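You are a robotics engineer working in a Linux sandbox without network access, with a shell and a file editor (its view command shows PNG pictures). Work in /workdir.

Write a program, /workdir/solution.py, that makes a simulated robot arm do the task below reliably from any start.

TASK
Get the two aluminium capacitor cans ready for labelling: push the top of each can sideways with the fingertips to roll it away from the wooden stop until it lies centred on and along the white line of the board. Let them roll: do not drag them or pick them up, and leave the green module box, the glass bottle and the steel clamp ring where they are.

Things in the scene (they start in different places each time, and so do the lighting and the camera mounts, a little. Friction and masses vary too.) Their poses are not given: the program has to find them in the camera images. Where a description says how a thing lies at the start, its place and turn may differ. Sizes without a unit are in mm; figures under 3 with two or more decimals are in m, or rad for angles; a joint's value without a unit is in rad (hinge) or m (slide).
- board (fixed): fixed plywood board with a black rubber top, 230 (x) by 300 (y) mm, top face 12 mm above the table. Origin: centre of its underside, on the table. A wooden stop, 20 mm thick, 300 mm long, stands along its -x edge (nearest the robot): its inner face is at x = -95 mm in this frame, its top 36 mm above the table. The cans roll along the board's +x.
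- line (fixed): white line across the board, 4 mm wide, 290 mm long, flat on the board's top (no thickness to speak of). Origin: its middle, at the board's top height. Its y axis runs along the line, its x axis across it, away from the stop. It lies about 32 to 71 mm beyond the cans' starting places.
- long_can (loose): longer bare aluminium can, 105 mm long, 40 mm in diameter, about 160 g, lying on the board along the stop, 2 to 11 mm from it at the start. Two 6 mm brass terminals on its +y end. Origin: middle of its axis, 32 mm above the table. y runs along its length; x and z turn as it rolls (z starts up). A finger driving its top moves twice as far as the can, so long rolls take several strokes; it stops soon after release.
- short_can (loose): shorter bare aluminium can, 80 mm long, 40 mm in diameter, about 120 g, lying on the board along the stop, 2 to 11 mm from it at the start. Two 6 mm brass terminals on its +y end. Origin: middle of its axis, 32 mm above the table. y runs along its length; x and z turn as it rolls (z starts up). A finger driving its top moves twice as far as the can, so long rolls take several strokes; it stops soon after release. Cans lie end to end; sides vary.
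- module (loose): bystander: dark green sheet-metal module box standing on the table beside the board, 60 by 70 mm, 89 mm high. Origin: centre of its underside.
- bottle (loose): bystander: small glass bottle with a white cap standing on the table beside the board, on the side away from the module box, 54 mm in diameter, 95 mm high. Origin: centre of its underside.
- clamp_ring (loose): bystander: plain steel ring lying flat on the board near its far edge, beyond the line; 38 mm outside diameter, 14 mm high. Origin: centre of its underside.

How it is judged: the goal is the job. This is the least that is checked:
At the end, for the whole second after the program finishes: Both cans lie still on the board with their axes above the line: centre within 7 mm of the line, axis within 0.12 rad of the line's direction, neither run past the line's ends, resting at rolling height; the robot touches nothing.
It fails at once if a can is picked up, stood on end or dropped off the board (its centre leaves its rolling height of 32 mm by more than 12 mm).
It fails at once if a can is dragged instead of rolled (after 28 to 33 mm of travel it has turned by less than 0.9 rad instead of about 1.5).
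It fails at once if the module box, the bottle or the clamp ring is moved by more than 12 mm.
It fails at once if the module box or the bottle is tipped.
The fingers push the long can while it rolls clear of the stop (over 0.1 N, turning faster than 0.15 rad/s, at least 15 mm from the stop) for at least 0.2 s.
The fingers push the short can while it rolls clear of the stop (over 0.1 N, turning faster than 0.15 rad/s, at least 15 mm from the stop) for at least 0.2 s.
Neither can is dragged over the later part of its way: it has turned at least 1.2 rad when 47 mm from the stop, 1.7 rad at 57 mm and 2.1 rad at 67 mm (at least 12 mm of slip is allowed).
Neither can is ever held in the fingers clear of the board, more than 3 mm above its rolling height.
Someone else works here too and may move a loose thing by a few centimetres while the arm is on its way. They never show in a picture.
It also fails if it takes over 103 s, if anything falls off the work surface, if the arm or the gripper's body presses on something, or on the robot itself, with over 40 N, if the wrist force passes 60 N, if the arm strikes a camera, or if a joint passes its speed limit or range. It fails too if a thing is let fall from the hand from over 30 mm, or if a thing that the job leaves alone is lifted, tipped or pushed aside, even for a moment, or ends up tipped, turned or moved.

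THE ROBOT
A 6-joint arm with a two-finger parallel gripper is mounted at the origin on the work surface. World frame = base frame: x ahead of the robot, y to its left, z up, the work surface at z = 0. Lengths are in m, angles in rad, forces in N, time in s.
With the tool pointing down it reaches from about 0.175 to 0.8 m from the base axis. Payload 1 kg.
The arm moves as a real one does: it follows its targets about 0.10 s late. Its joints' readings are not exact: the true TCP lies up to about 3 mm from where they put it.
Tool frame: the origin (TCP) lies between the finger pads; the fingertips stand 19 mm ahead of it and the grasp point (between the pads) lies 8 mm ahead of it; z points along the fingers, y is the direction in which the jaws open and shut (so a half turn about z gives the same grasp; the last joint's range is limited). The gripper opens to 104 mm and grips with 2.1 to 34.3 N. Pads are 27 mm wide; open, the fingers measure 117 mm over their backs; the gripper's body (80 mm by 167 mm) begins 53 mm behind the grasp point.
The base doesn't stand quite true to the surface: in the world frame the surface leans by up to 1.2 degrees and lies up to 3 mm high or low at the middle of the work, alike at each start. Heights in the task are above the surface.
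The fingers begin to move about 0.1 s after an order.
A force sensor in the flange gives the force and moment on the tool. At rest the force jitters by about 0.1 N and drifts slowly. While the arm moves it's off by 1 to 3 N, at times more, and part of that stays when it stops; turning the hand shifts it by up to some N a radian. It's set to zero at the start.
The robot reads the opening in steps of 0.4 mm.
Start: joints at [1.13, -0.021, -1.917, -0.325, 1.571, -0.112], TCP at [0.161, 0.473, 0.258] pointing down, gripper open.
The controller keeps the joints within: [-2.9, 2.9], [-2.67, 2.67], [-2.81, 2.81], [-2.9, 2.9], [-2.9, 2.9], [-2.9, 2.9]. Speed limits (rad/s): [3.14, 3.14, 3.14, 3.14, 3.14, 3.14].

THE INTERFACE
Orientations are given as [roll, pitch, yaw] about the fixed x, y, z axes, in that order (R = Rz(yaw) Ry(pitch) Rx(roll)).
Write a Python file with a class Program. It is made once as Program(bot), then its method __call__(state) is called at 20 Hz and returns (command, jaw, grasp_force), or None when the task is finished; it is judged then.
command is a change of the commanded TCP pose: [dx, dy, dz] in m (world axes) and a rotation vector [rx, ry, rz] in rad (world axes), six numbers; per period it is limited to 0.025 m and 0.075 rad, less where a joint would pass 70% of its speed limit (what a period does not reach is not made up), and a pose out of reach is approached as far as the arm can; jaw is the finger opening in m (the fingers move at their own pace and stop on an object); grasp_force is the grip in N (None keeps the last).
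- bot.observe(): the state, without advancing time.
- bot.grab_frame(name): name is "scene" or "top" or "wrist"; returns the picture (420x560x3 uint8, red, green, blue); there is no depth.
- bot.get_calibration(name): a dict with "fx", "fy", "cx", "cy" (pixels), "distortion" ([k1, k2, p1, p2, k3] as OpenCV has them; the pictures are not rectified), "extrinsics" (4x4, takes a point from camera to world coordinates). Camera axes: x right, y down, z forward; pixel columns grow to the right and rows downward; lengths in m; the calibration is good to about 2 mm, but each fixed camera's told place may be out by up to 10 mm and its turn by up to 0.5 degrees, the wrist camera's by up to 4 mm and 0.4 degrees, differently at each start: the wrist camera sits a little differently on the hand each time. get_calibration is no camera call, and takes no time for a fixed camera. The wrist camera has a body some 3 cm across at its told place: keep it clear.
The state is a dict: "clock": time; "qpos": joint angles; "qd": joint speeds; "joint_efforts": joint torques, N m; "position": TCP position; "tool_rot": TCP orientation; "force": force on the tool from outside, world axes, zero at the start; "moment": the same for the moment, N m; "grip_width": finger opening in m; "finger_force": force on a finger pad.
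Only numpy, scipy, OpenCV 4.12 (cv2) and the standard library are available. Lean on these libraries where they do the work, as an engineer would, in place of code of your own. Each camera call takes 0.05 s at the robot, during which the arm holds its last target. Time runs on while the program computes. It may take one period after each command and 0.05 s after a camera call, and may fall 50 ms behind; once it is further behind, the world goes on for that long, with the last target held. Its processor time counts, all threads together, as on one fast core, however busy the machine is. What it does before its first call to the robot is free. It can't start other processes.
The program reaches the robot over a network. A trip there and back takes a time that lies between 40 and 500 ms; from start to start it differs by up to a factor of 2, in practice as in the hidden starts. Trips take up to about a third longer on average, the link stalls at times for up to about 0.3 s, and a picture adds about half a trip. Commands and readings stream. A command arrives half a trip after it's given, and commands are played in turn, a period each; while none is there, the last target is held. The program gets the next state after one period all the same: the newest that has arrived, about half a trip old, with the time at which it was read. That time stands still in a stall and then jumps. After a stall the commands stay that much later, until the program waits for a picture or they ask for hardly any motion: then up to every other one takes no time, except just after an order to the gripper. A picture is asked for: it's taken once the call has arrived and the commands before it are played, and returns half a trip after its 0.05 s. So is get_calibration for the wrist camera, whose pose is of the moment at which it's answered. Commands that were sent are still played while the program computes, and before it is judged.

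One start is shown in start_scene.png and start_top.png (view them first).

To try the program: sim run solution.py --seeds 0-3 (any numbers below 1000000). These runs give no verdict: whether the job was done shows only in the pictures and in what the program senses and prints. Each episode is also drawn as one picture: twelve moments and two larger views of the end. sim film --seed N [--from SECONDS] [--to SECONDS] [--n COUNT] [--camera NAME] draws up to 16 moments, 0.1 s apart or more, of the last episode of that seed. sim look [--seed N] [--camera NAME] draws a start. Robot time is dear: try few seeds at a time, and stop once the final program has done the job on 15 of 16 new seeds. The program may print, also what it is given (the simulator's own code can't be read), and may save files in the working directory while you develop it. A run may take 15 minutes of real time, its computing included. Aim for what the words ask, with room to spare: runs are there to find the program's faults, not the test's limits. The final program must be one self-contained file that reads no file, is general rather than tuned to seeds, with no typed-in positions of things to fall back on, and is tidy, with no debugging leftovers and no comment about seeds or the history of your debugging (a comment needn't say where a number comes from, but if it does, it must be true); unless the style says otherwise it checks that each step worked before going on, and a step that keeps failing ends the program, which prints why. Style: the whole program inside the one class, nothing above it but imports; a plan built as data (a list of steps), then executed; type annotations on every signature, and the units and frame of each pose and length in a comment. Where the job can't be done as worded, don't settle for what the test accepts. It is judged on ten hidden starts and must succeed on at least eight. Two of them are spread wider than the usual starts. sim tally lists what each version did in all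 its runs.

View /workdir/start_scene.png

View /workdir/start_top.png

```bash
cd /workdir; ls -la; sim --help; sim run --help; sim film --help; sim look --help; python3 -V; nproc
```

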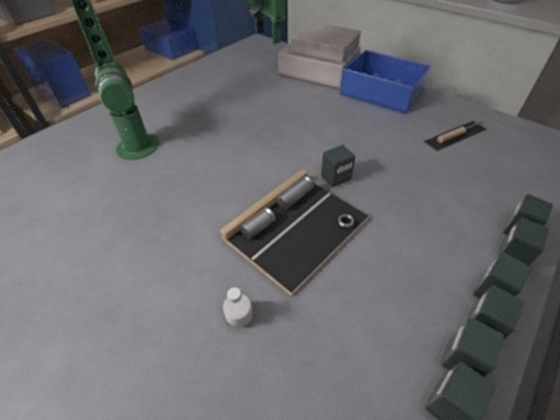

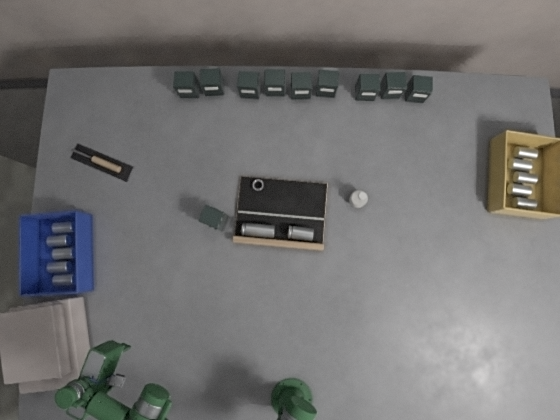

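```text
total 580
drwxr-xr-x  3 agent agent   4096 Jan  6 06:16 .
drwxr-xr-x 23 root  root    4096 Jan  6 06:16 ..
drwxr-xr-x  2 agent agent   4096 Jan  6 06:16 pics
-rw-r--r--  1 agent agent 302673 Jan  1  1970 start_scene.png
-rw-r--r--  1 agent agent 274665 Jan  1  1970 start_top.png
usage: sim [-h] {run,look,film,tally} ...

positional arguments:
  {run,look,film,tally}

options:
  -h, --help            show this help message and exit
usage: sim run [-h] [--seeds SEEDS] [--film] program

positional arguments:
  program

options:
  -h, --help     show this help message and exit
  --seeds SEEDS
  --film
usage: sim film [-h] [--seed SEED] [--from START] [--to STOP] [--n N]
                [--camera CAMERA]

options:
  -h, --help       show this help message and exit
  --seed SEED
  --from START
  --to STOP
  --n N
  --camera CAMERA
usage: sim look [-h] [--seed SEED] [--camera CAMERA]

options:
  -h, --help       show this help message and exit
  --seed SEED
  --camera CAMERA
Python 3.13.15
4
```

```bash
cd /workdir; for s in 1 2 3; do sim look --seed $s; done; sim look --seed 1 --camera wrist; ls pics; sim tally; python3 -c "import cv2, scipy, numpy; print(cv2.__version__, scipy.__version__, numpy.__version__)"; python3 -c "import matplotlib"
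```

```text
picture: /workdir/pics/look_1.png
picture: /workdir/pics/look_2.png
picture: /workdir/pics/look_3.png
picture: /workdir/pics/look_4.png
look_1.png
look_2.png
look_3.png
look_4.png
no runs yet
4.12.0 1.16.1 2.3.5
Traceback (most recent call last):
  File "<string>", line 1, in <module>
    import matplotlib
ModuleNotFoundError: No module named 'matplotlib'
```

View /workdir/pics/look_1.png

View /workdir/pics/look_2.png

View /workdir/pics/look_3.png

View /workdir/pics/look_4.png

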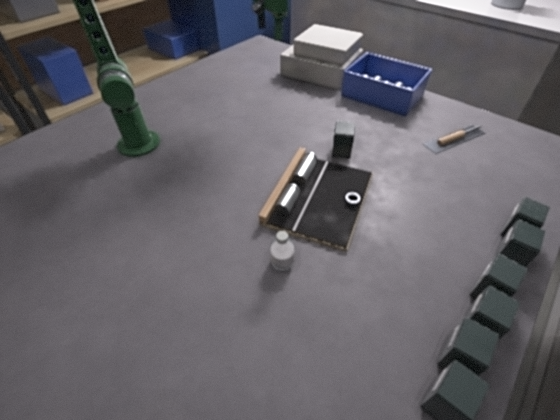

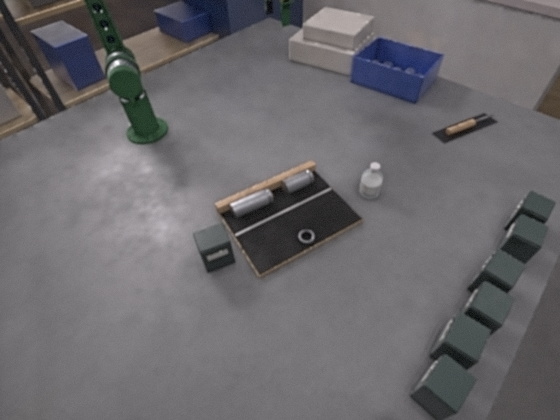

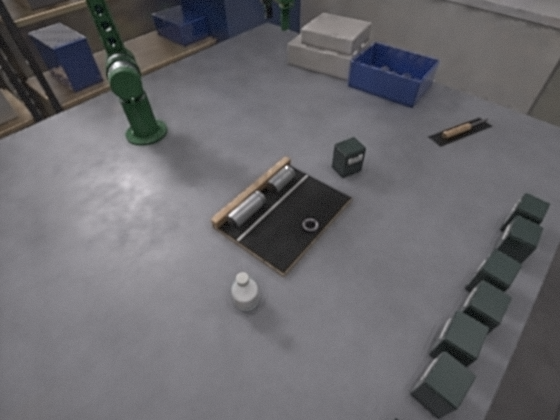

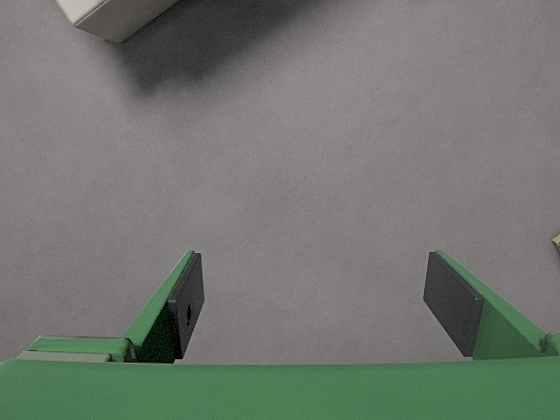

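```bash
cd /workdir; mkdir -p dev data; cat > dev/probe0.py <<'E'
import numpy as np, cv2, pickle, os, time
class Program:
    def __init__(self, bot):
        self.bot=bot; self.n=0
    def __call__(self, s):
        self.n+=1
        if self.n==1:
            d={'state':s}
            for c in ('top','scene','wrist'):
                t0=self.bot.observe()['clock']
                d[c]=self.bot.grab_frame(c); t1=self.bot.observe()['clock']
                d[c+'_cal']=self.bot.get_calibration(c)
                print(c,t0,t1,self.bot.observe()['clock'])
            k=len([f for f in os.listdir('/workdir/data') if f.startswith('start')])
            pickle.dump(d,open(f'/workdir/data/start{k:02d}.pkl','wb'))
            if k==0:
                np.set_printoptions(precision=4,suppress=True)
                print(s)
                for c in ('top','scene','wrist'): print(c,d[c+'_cal'])
        if self.n>2: return None
        return np.zeros(6),0.104,None
E
time sim run dev/probe0.py --seeds 0-5
```

```text
seed 0: ran (3.63 s)
  peaks (forces smoothed over 0.04 s; joint_speed as a share of its limit): {'wrist_N': 0.01, 'joint_speed': 0.0}
  printed:
    top 0.0 0.3833 0.3833
    scene 0.3833 0.9833 0.9833
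    wrist 0.9833 1.5083 1.8917
seed 1: ran (2.88 s)
  peaks (forces smoothed over 0.04 s; joint_speed as a share of its limit): {'wrist_N': 0.01, 'joint_speed': 0.0}
  printed:
    top 0.0 0.2833 0.2833
    scene 0.2833 0.6083 0.6083
    wrist 0.6083 0.9583 1.2417
seed 2: ran (2.81 s)
  peaks (forces smoothed over 0.04 s; joint_speed as a share of its limit): {'wrist_N': 0.01, 'joint_speed': 0.0}
  printed:
    top 0.0 0.2833 0.2833
    scene 0.2833 0.6167 0.6167
    wrist 0.6167 0.9583 1.1917
    {'clock': 0.0, 'qpos': array([ 1.1281, -0.0192, -1.9165, -0.3201,  1.5691, -0.1119]), 'qd': array([-0.0001, -0.0002,  0.0009,  0.0006,  0.    , -0.0001]), 'joint_efforts': array([ 0.1107, -8.3124, 10.2061, -1.9167,  0.0145, -0.0379]), 'position': array([0.1624, 0.4719, 0.256 ]), 'tool_rot': array([3.1406, 0.0066, 1.24  ]), 'force': array([0., 0., 0.]), 'moment': array([-0.0001,  0.0012,  0.0009]), 'finger_force': 0.0, 'grip_width': 0.103846}
    top {'fx': 358.38457333781, 'fy': 358.38457333781, 'cx': 279.6039552014807, 'cy': 212.98424011606957, 'distortion': array([-0.0803,  0.    ,  0.    ,  0.    ,  0.    ]), 'extrinsics': array([[ 0.0137, -0.9906,  0.1357,  0.4391],
           [-0.999 , -0.0193, -0.0399,  0.0751],
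           [ 0.0422, -0.1351, -0.9899,  1.2106],
           [ 0.    ,  0.    ,  0.    ,  1.    ]])}
    scene {'fx': 338.02951316529044, 'fy': 338.02951316529044, 'cx': 285.61088299867424, 'cy': 209.8312015855295, 'distortion': array([-0.023,  0.   ,  0.   ,  0.   ,  0.   ]), 'extrinsics': array([[ 0.7454,  0.5044, -0.4359,  0.9539],
           [ 0.6663, -0.5849,  0.4625, -0.3555],
           [-0.0216, -0.6352, -0.7721,  0.6808],
           [ 0.    ,  0.    ,  0.    ,  1.    ]])}
    wrist {'fx': 351.2189233541079, 'fy': 351.2189233541079, 'cx': 279.5958770306642, 'cy': 205.75643927792206, 'distortion': array([-0.0658,  0.    ,  0.    ,  0.    ,  0.    ]), 'extrinsics': array([[ 0.9458, -0.3114, -0.0918,  0.1688],
           [-0.3247, -0.9054, -0.2735,  0.5505],
           [ 0.0021,  0.2885, -0.9575,  0.3834],
           [ 0.    ,  0.    ,  0.    ,  1.    ]])}
seed 3: ran (3.34 s)
  peaks (forces smoothed over 0.04 s; joint_speed as a share of its limit): {'wrist_N': 0.01, 'joint_speed': 0.0}
  printed:
    top 0.0 0.3583 0.3583
    scene 0.3583 0.8167 0.8167
    wrist 0.8167 1.25 1.6583
seed 4: ran (2.98 s)
  peaks (forces smoothed over 0.04 s; joint_speed as a share of its limit): {'wrist_N': 0.01, 'joint_speed': 0.0}
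  printed:
    top 0.0 0.2917 0.2917
    scene 0.2917 0.7333 0.7333
    wrist 0.7333 1.0917 1.3417
seed 5: ran (3.38 s)
  peaks (forces smoothed over 0.04 s; joint_speed as a share of its limit): {'wrist_N': 0.01, 'joint_speed': 0.0}
  printed:
    top 0.0 0.4667 0.4667
    scene 0.4667 0.95 0.95
    wrist 0.95 1.4167 1.7
seed 0 drawn, picture: /workdir/pics/film_6_0.png
seed 1 drawn, picture: /workdir/pics/film_6_1.png
seed 2 drawn, picture: /workdir/pics/film_6_2.png
seed 3 drawn, picture: /workdir/pics/film_6_3.png
seed 4 drawn, picture: /workdir/pics/film_6_4.png
seed 5 drawn, picture: /workdir/pics/film_6_5.png
6 run

real	0m9.826s
user	0m0.033s
sys	0m0.000s
```

```bash
cd /workdir; ls -la data; cat > dev/v0.py <<'E'
import pickle,glob,numpy as np,cv2
from scipy.spatial.transform import Rotation as R
np.set_printoptions(precision=4,suppress=True)
tiles=[]
for f in sorted(glob.glob('data/start*.pkl')):
    d=pickle.load(open(f,'rb'))
    s=d['state'];T=np.eye(4);T[:3,:3]=R.from_euler('xyz',s['tool_rot']).as_matrix();T[:3,3]=s['position']
    E=np.linalg.inv(T)@d['wrist_cal']['extrinsics']
    print(f,E[:3,3],R.from_matrix(E[:3,:3]).as_euler('xyz',degrees=True),d['wrist_cal']['fx'],d['wrist_cal']['cx'],d['wrist_cal']['cy'],d['top_cal']['extrinsics'][:3,3])
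    tiles.append(cv2.resize(d['top'][120:320,160:410,::-1],None,fx=2.4,fy=2.4,interpolation=cv2.INTER_CUBIC))
print(E)
while len(tiles)%3: tiles.append(tiles[0]*0)
cv2.imwrite('dev/o.png',np.vstack([np.hstack(tiles[i:i+3]) for i in range(0,len(tiles),3)]))
E
python3 dev/v0.py
```

View /workdir/dev/o.png

```text
total 12440
drwxr-xr-x 2 agent agent    4096 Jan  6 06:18 .
drwxr-xr-x 5 agent agent    4096 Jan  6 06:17 ..
-rw-r--r-- 1 agent agent 2118630 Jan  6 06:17 start00.pkl
-rw-r--r-- 1 agent agent 2118630 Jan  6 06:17 start01.pkl
-rw-r--r-- 1 agent agent 2118630 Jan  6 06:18 start02.pkl
-rw-r--r-- 1 agent agent 2118630 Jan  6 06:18 start03.pkl
-rw-r--r-- 1 agent agent 2118630 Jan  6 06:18 start04.pkl
-rw-r--r-- 1 agent agent 2118630 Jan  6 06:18 start05.pkl
data/start00.pkl [ 0.0755 -0.0193 -0.1279] [-16.3866   0.0617  89.9965] 351.2189233541079 279.5958770306642 205.75643927792206 [0.4391 0.0751 1.2106]
data/start01.pkl [ 0.0755 -0.0194 -0.1279] [-16.387    0.0628  89.996 ] 351.2189233541079 279.5958770306642 205.75643927792206 [0.4242 0.0599 1.2011]
data/start02.pkl [ 0.0755 -0.0193 -0.1279] [-16.3861   0.0643  89.9969] 351.2189233541079 279.5958770306642 205.75643927792206 [0.4516 0.0586 1.211 ]
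data/start03.pkl [ 0.0755 -0.0194 -0.1279] [-16.3883   0.0624  89.9976] 351.2189233541079 279.5958770306642 205.75643927792206 [0.4467 0.0475 1.1835]
data/start04.pkl [ 0.0755 -0.0193 -0.1279] [-16.3857   0.0631  89.9968] 351.2189233541079 279.5958770306642 205.75643927792206 [0.426  0.0462 1.2029]
data/start05.pkl [ 0.0755 -0.0193 -0.1279] [-16.3889   0.063   89.9983] 351.2189233541079 279.5958770306642 205.75643927792206 [0.4362 0.0703 1.1914]
[[ 0.     -0.9594 -0.2822  0.0755]
 [ 1.     -0.0003  0.0011 -0.0193]
 [-0.0011 -0.2822  0.9594 -0.1279]
 [ 0.      0.      0.      1.    ]]
```

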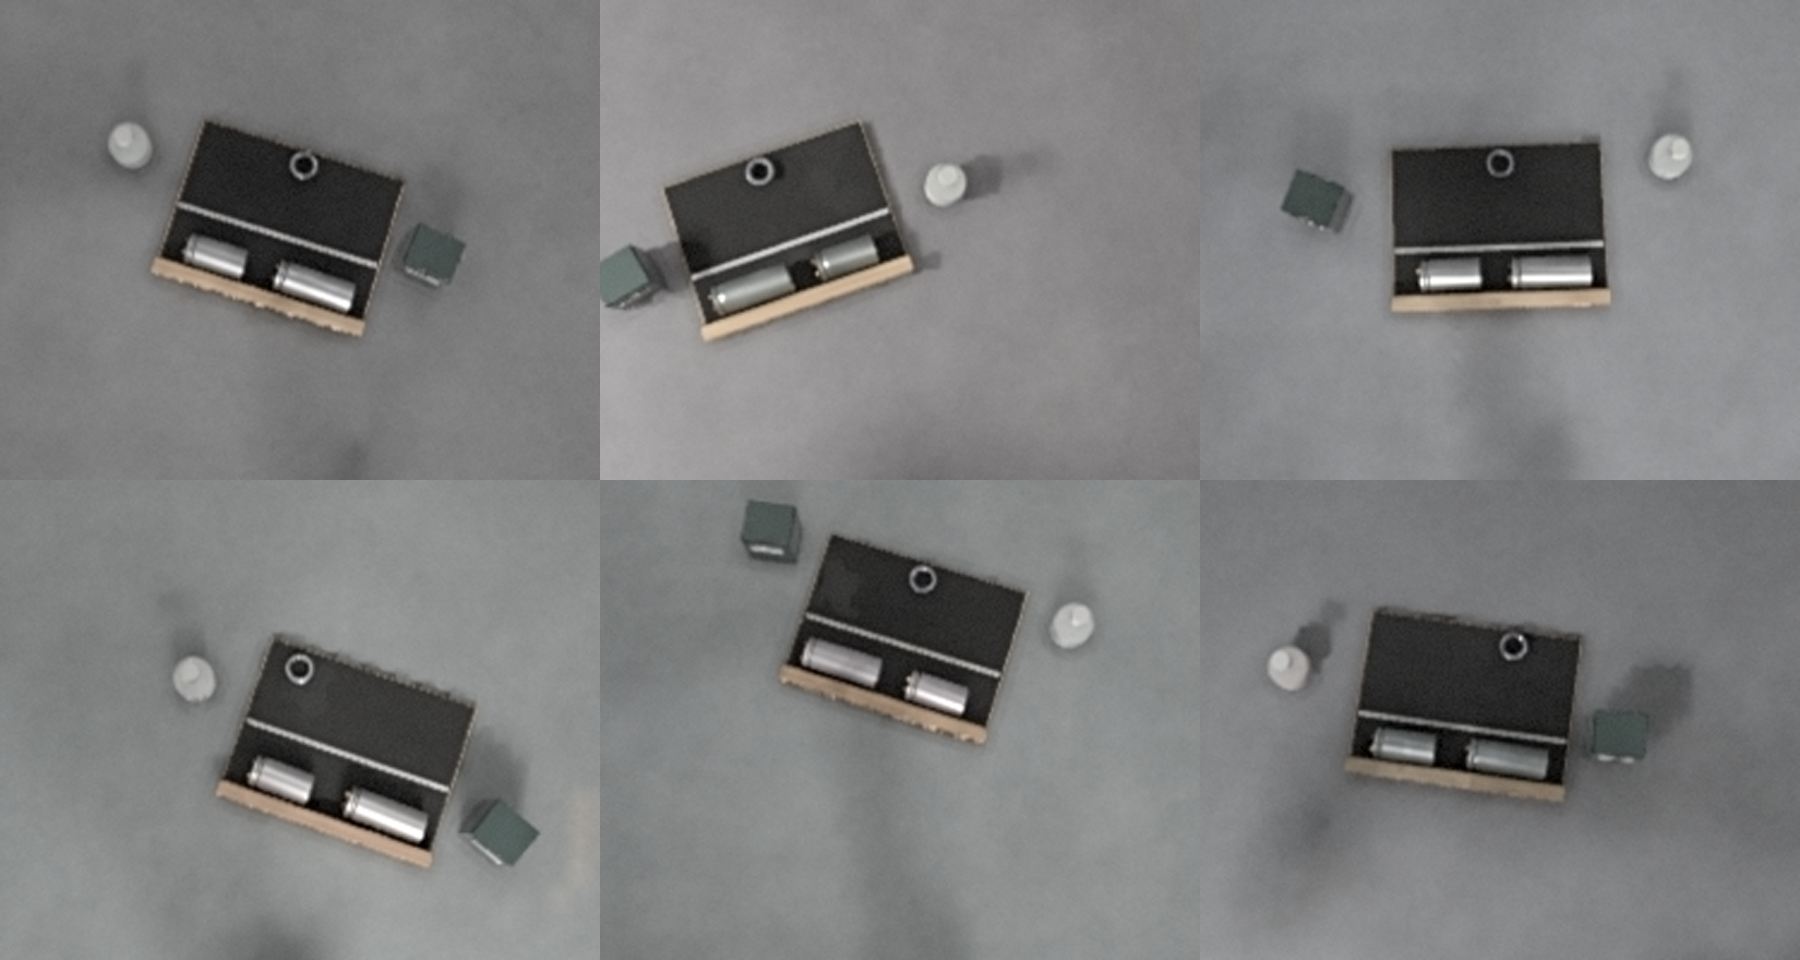

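```bash
cd /workdir; cat > dev/common.py <<'E'
import numpy as np, cv2
from scipy.spatial.transform import Rotation as R
def project(cal,P,E=None):
    E=cal['extrinsics'] if E is None else E
    q=(P-E[:3,3])@E[:3,:3]
    x=q[...,0]/q[...,2];y=q[...,1]/q[...,2];r2=x*x+y*y
    k=1+cal['distortion'][0]*r2
    return np.stack([cal['fx']*x*k+cal['cx'],cal['fy']*y*k+cal['cy']],-1)
def find_board(img,cal):
    step=0.003
    xs=np.arange(0.15,0.95,step);ys=np.arange(-0.5,0.5,step)
    X,Y=np.meshgrid(xs,ys)
    uv=project(cal,np.stack([X,Y,X*0+0.012],-1)).astype(np.float32)
    flat=cv2.remap(img,uv[...,0],uv[...,1],cv2.INTER_LINEAR).astype(np.float32)
    g=flat.mean(2)
    dark=(g<0.6*np.median(g)).astype(np.uint8)
    dark=cv2.morphologyEx(dark,cv2.MORPH_CLOSE,np.ones((7,7),np.uint8))
    dark=cv2.morphologyEx(dark,cv2.MORPH_OPEN,np.ones((9,9),np.uint8))
    cs,_=cv2.findContours(dark,cv2.RETR_EXTERNAL,cv2.CHAIN_APPROX_SIMPLE)
    c=max(cs,key=cv2.contourArea)
    (cx,cy),(w,h),a=cv2.minAreaRect(c)
    a=np.radians(a)
    if w>h: a+=np.pi/2;w,h=h,w
    a=(a+np.pi/2)%np.pi-np.pi/2
    far=np.array([xs[0]+cx*step,ys[0]+cy*step])+np.array([np.cos(a),np.sin(a)])*(w*step/2-0.113)
    return far,a,w*step,h*step
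E
cat > dev/v1.py <<'E'
import sys;sys.path.insert(0,'dev')
from common import *
import pickle,glob
for f in sorted(glob.glob('data/start*.pkl')):
    d=pickle.load(open(f,'rb'));print(find_board(d['top'],d['top_cal']))
E
python3 dev/v1.py
cat dev/common.py > dev/probe1.py; cat >> dev/probe1.py <<'E'
import pickle
class Program:
    def __init__(self, bot):
        self.bot=bot; self.g=None; self.jaw=0.104; self.log=[]; self.pics=[]
    def __call__(self,s):
        self.s=s
        if self.g is None:
            self.p=s['position'].copy(); self.r=R.from_euler('xyz',s['tool_rot']); self.g=self.run()
        c=next(self.g,None)
        self.log.append((s,self.p.copy()))
        if c is None:
            pickle.dump({'log':self.log,'pics':self.pics,'board':self.board},open('/workdir/data/p1_%d.pkl'%int(self.board[0][0]*1e4),'wb'));return None
        return c,self.jaw,None
    def move(self,p,yaw,T):
        r=R.from_euler('xyz',[np.pi,0,yaw]);dp=np.array(p)-self.p;dr=(r*self.r.inv()).as_rotvec()
        n=int(T*20);u=np.linspace(0,1,n+1);u=u**3*(10-15*u+6*u*u)
        for k in np.diff(u):
            self.p=self.p+dp*k
            yield np.r_[dp*k,dr*k]
        self.r=r
    def wait(self,T):
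        for _ in range(int(T*20)): yield np.zeros(6)
    def pic(self):
        im=self.bot.grab_frame('wrist');s=self.bot.observe();cal=self.bot.get_calibration('wrist')
        self.pics.append((im,cal,s,self.bot.observe()))
        print(s['clock'],(s['position']-self.p)*1e3,s['tool_rot'],s['force'],s['grip_width'])
    def run(self):
        self.board=c,a,_,_=find_board(self.bot.grab_frame('top'),self.bot.get_calibration('top'))
        W=lambda x,y,z:[c[0]+x*np.cos(a)-y*np.sin(a),c[1]+x*np.sin(a)+y*np.cos(a),z]
        yield from self.move(W(-0.08,0,0.19),a,2.8)
        yield from self.wait(0.4); self.pic()
        self.jaw=0.04
        yield from self.move(W(-0.075,0.06,0.10),a,1.2)
        yield from self.wait(0.4); self.pic()
        self.jaw=0.0
        yield from self.move(W(-0.075,-0.06,0.085),a,1.2)
        yield from self.wait(0.4); self.pic()
E
sim run dev/probe1.py --seeds 0-2
```

```text
(array([0.6032307 , 0.03645953]), np.float64(-0.28177189755225296), 0.20740605926513672, 0.29529771423339846)
(array([0.58389259, 0.18900831]), np.float64(0.30893074776985396), 0.19975440216064452, 0.31206687927246096)
(array([0.5771597 , 0.03398295]), np.float64(0.04995839701398608), 0.20779042053222657, 0.29528112030029297)
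(array([ 0.53961746, -0.06065603]), np.float64(-0.33324427667881373), 0.2119676513671875, 0.3054122543334961)
(array([0.69358155, 0.02350582]), np.float64(-0.3028849060421832), 0.20240940856933595, 0.29314466857910154)
(array([0.58718447, 0.02507769]), np.float64(-0.15602488772976386), 0.2126769561767578, 0.35918994140625)
seed 0: ran (11.0 s)
  peaks (forces smoothed over 0.04 s; joint_speed as a share of its limit): {'wrist_N': 0.82, 'joint_speed': 0.33}
  printed:
    4.1083 [-0.91505223  1.33331647  1.52483602] [-3.14066733 -0.00668917 -0.33147274] [ 3.48939085 -5.35785862 -0.37747505] 0.103846
    6.6667 [-0.84340004  1.24889043  1.60878122] [-3.14062303 -0.00695478 -0.33135804] [ 3.87613589 -5.7915171  -0.14037075] 0.040174
    9.2 [-0.897239    1.28746749  1.54471737] [-3.14071491 -0.00675048 -0.33081773] [ 3.79356273 -5.36971537 -0.16983669] 0.000379
seed 1: ran (9.96 s)
  peaks (forces smoothed over 0.04 s; joint_speed as a share of its limit): {'wrist_N': 0.88, 'joint_speed': 0.22}
  printed:
    3.85 [-0.92204184  1.33258195  1.54706699] [-3.14065694 -0.00671195  0.31091856] [-3.16703447  0.42190284 -0.1747463 ] 0.103846
    6.05 [-0.77019478  1.14192473  1.64390621] [-3.14121423 -0.007034    0.31053579] [-3.03005079 -0.3255197   0.2352395 ] 0.040174
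    8.325 [-0.91372615  1.23413129  1.52478619] [-3.14066889 -0.00667603  0.31132826] [-2.67415091 -0.13965454  0.34013892] 0.000379
seed 2: ran (9.95 s)
  peaks (forces smoothed over 0.04 s; joint_speed as a share of its limit): {'wrist_N': 1.24, 'joint_speed': 0.27}
  printed:
    3.9 [-0.89225808  1.30818994  1.55140755] [-3.14065838 -0.00675319 -0.28001329] [-1.40149401 -0.83883513  0.41144487] 0.103846
    6.05 [-0.821534    1.21622461  1.65584564] [-3.14062233 -0.0070737  -0.28000235] [-1.98198226 -0.96751203  0.60587573] 0.040174
    8.2917 [-0.86722227  1.28591631  1.57484027] [-3.14063436 -0.00681694 -0.27928748] [-1.36282999 -0.26660012 -0.25081713] 0.000379
seed 0 drawn, picture: /workdir/pics/film_9_0.png
seed 1 drawn, picture: /workdir/pics/film_9_1.png
seed 2 drawn, picture: /workdir/pics/film_9_2.png
3 run
```

```bash
cd /workdir; cat > dev/v2.py <<'E'
import pickle,glob,numpy as np,cv2
rows=[]
for f in sorted(glob.glob('data/p1_*.pkl')):
    d=pickle.load(open(f,'rb'))
    rows.append(np.hstack([p[0][...,::-1] for p in d['pics']]))
    print(f,[ (np.round(s['clock'],2),np.round((s['position']-d['log'][0][0]['position'])*1e3,1)) for s,p in d['log'][:5]])
cv2.imwrite('dev/o.png',np.vstack(rows))
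E
python3 dev/v2.py
```

View /workdir/dev/o.png

View /workdir/pics/film_9_0.png

```text
data/p1_5396.pkl [(np.float64(0.0), array([0., 0., 0.])), (np.float64(0.42), array([0., 0., 0.])), (np.float64(0.48), array([-0.,  0., -0.])), (np.float64(0.52), array([-0.,  0., -0.])), (np.float64(0.55), array([-0., -0., -0.]))]
data/p1_5838.pkl [(np.float64(0.0), array([0., 0., 0.])), (np.float64(0.33), array([ 0., -0.,  0.])), (np.float64(0.38), array([0., 0., 0.])), (np.float64(0.42), array([0., 0., 0.])), (np.float64(0.46), array([0., 0., 0.]))]
data/p1_6032.pkl [(np.float64(0.0), array([0., 0., 0.])), (np.float64(0.32), array([0., 0., 0.])), (np.float64(0.38), array([0., 0., 0.])), (np.float64(0.42), array([0., 0., 0.])), (np.float64(0.47), array([0., 0., 0.]))]
```

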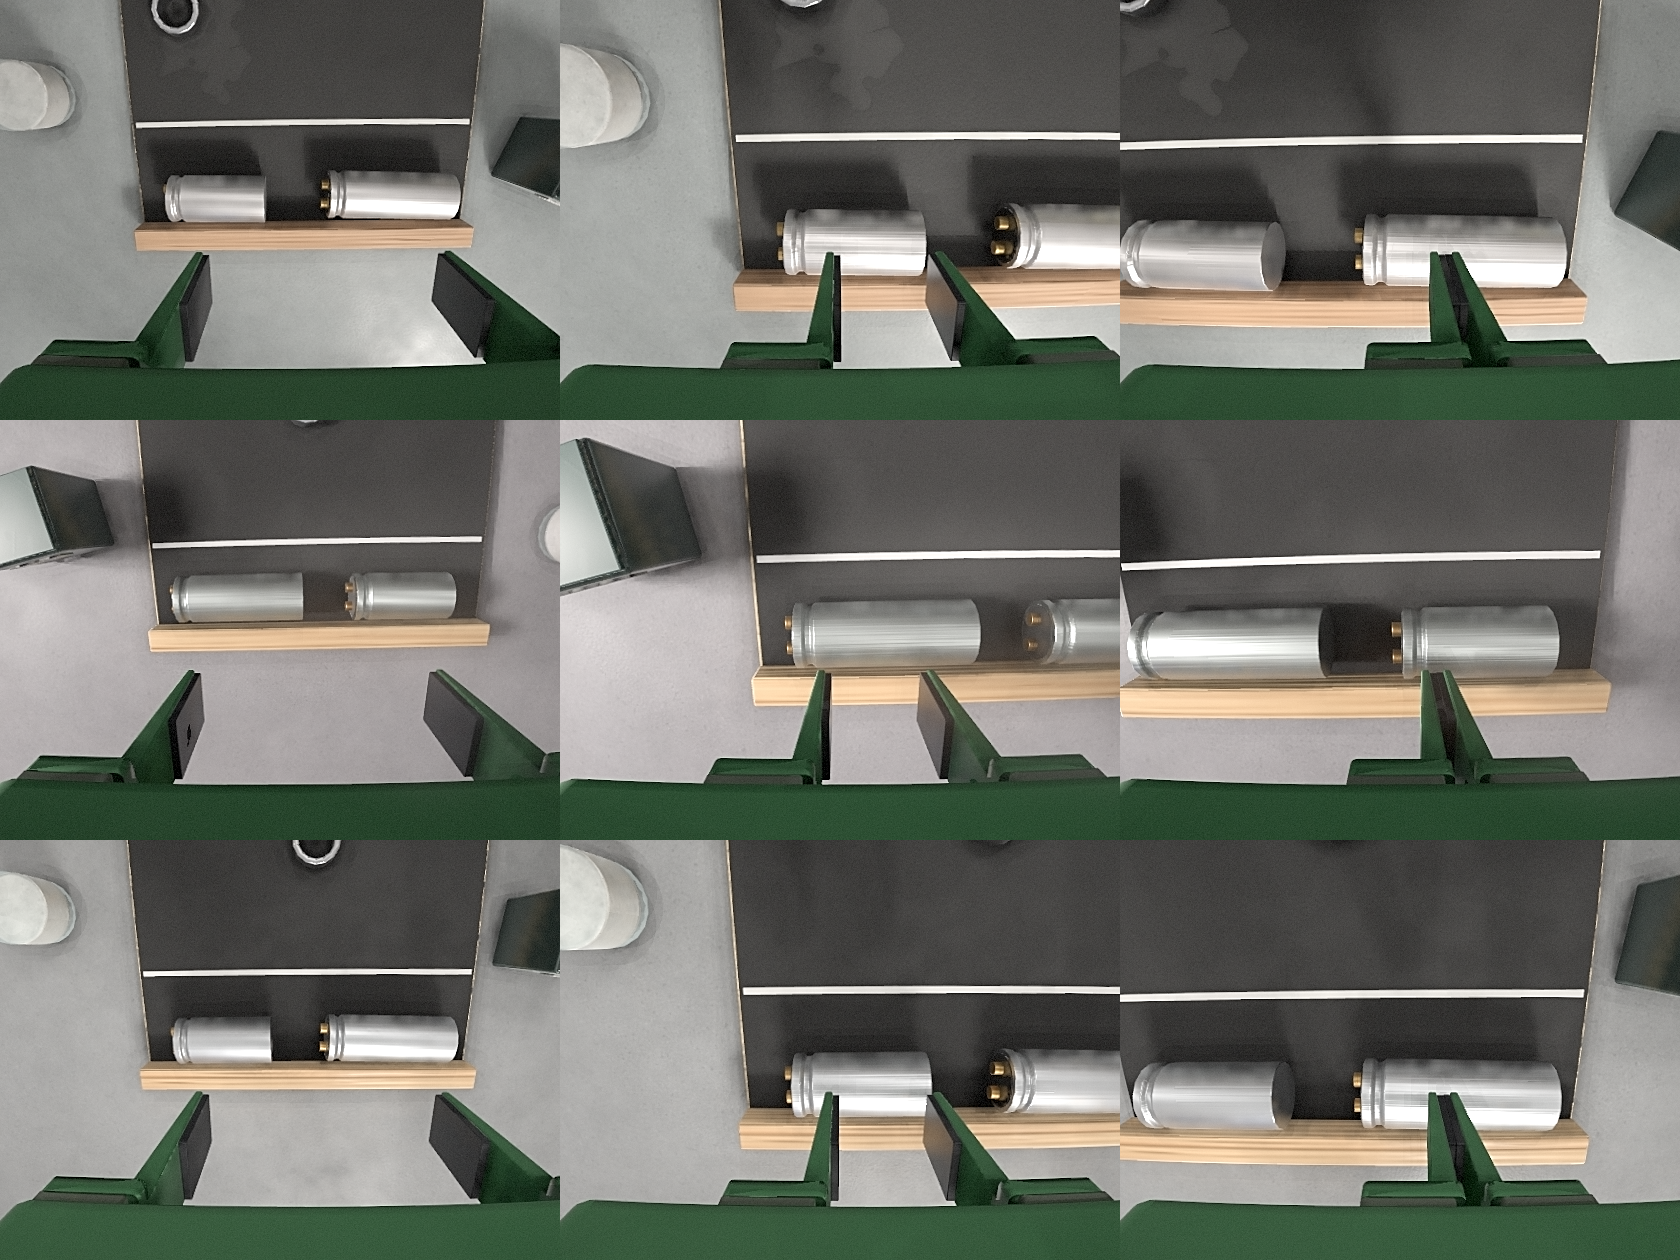

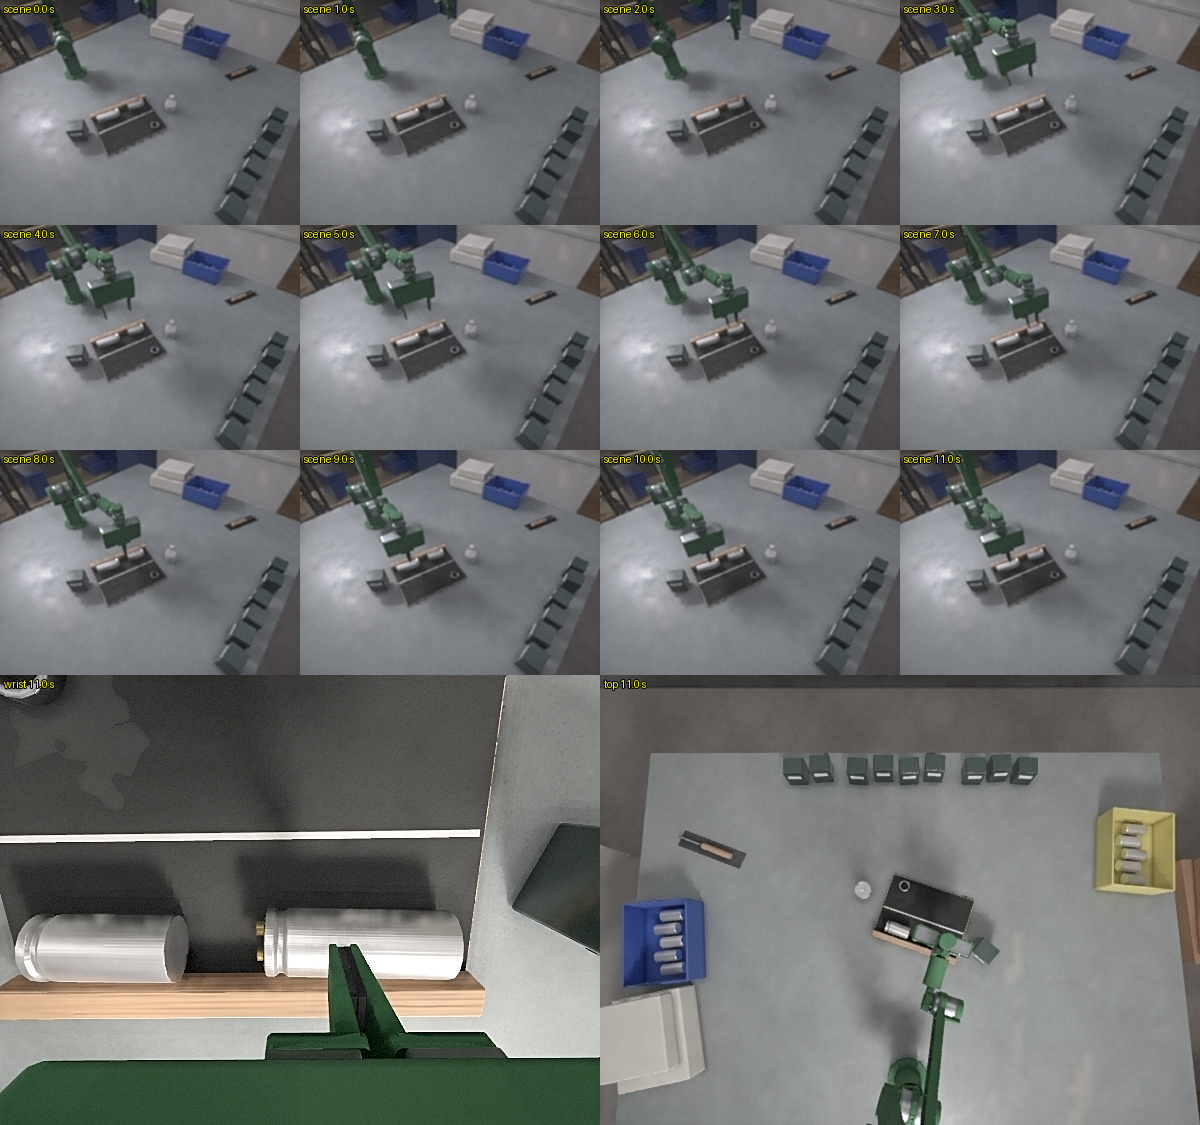

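```bash
cd /workdir; cat > dev/v3.py <<'E'
import sys;sys.path.insert(0,'dev')
from common import *
import pickle,glob
rows=[]
for f in sorted(glob.glob('data/p1_*.pkl')):
    d=pickle.load(open(f,'rb'));row=[]
    for im,cal,s,s2 in d['pics'][:2]:
        T=np.eye(4);T[:3,:3]=R.from_euler('xyz',s2['tool_rot']).as_matrix();T[:3,3]=s2['position']
        E=np.linalg.inv(T)@cal['extrinsics'];w=s['grip_width']/2
        K=4
        big=cv2.resize(im[...,::-1],None,fx=K,fy=K,interpolation=cv2.INTER_CUBIC)
        big=(255*(big/255.)**0.7).astype(np.uint8)
        for sg in(-1,1):
            P=np.array([[.0135,sg*w,.019],[-.0135,sg*w,.019],[-.0135,sg*w,-.003],[.0135,sg*w,-.003]])
            uv=(project(cal,P,E)+.5)*K
            cv2.polylines(big,[uv.astype(np.int32)],True,(0,0,255),1)
            u=int(uv[0,0]);row.append(big[235*K:370*K,u-200:u+200])
    rows.append(np.hstack(row))
cv2.imwrite('dev/o.png',np.vstack(rows))
E
python3 dev/v3.py
```

View /workdir/dev/o.png

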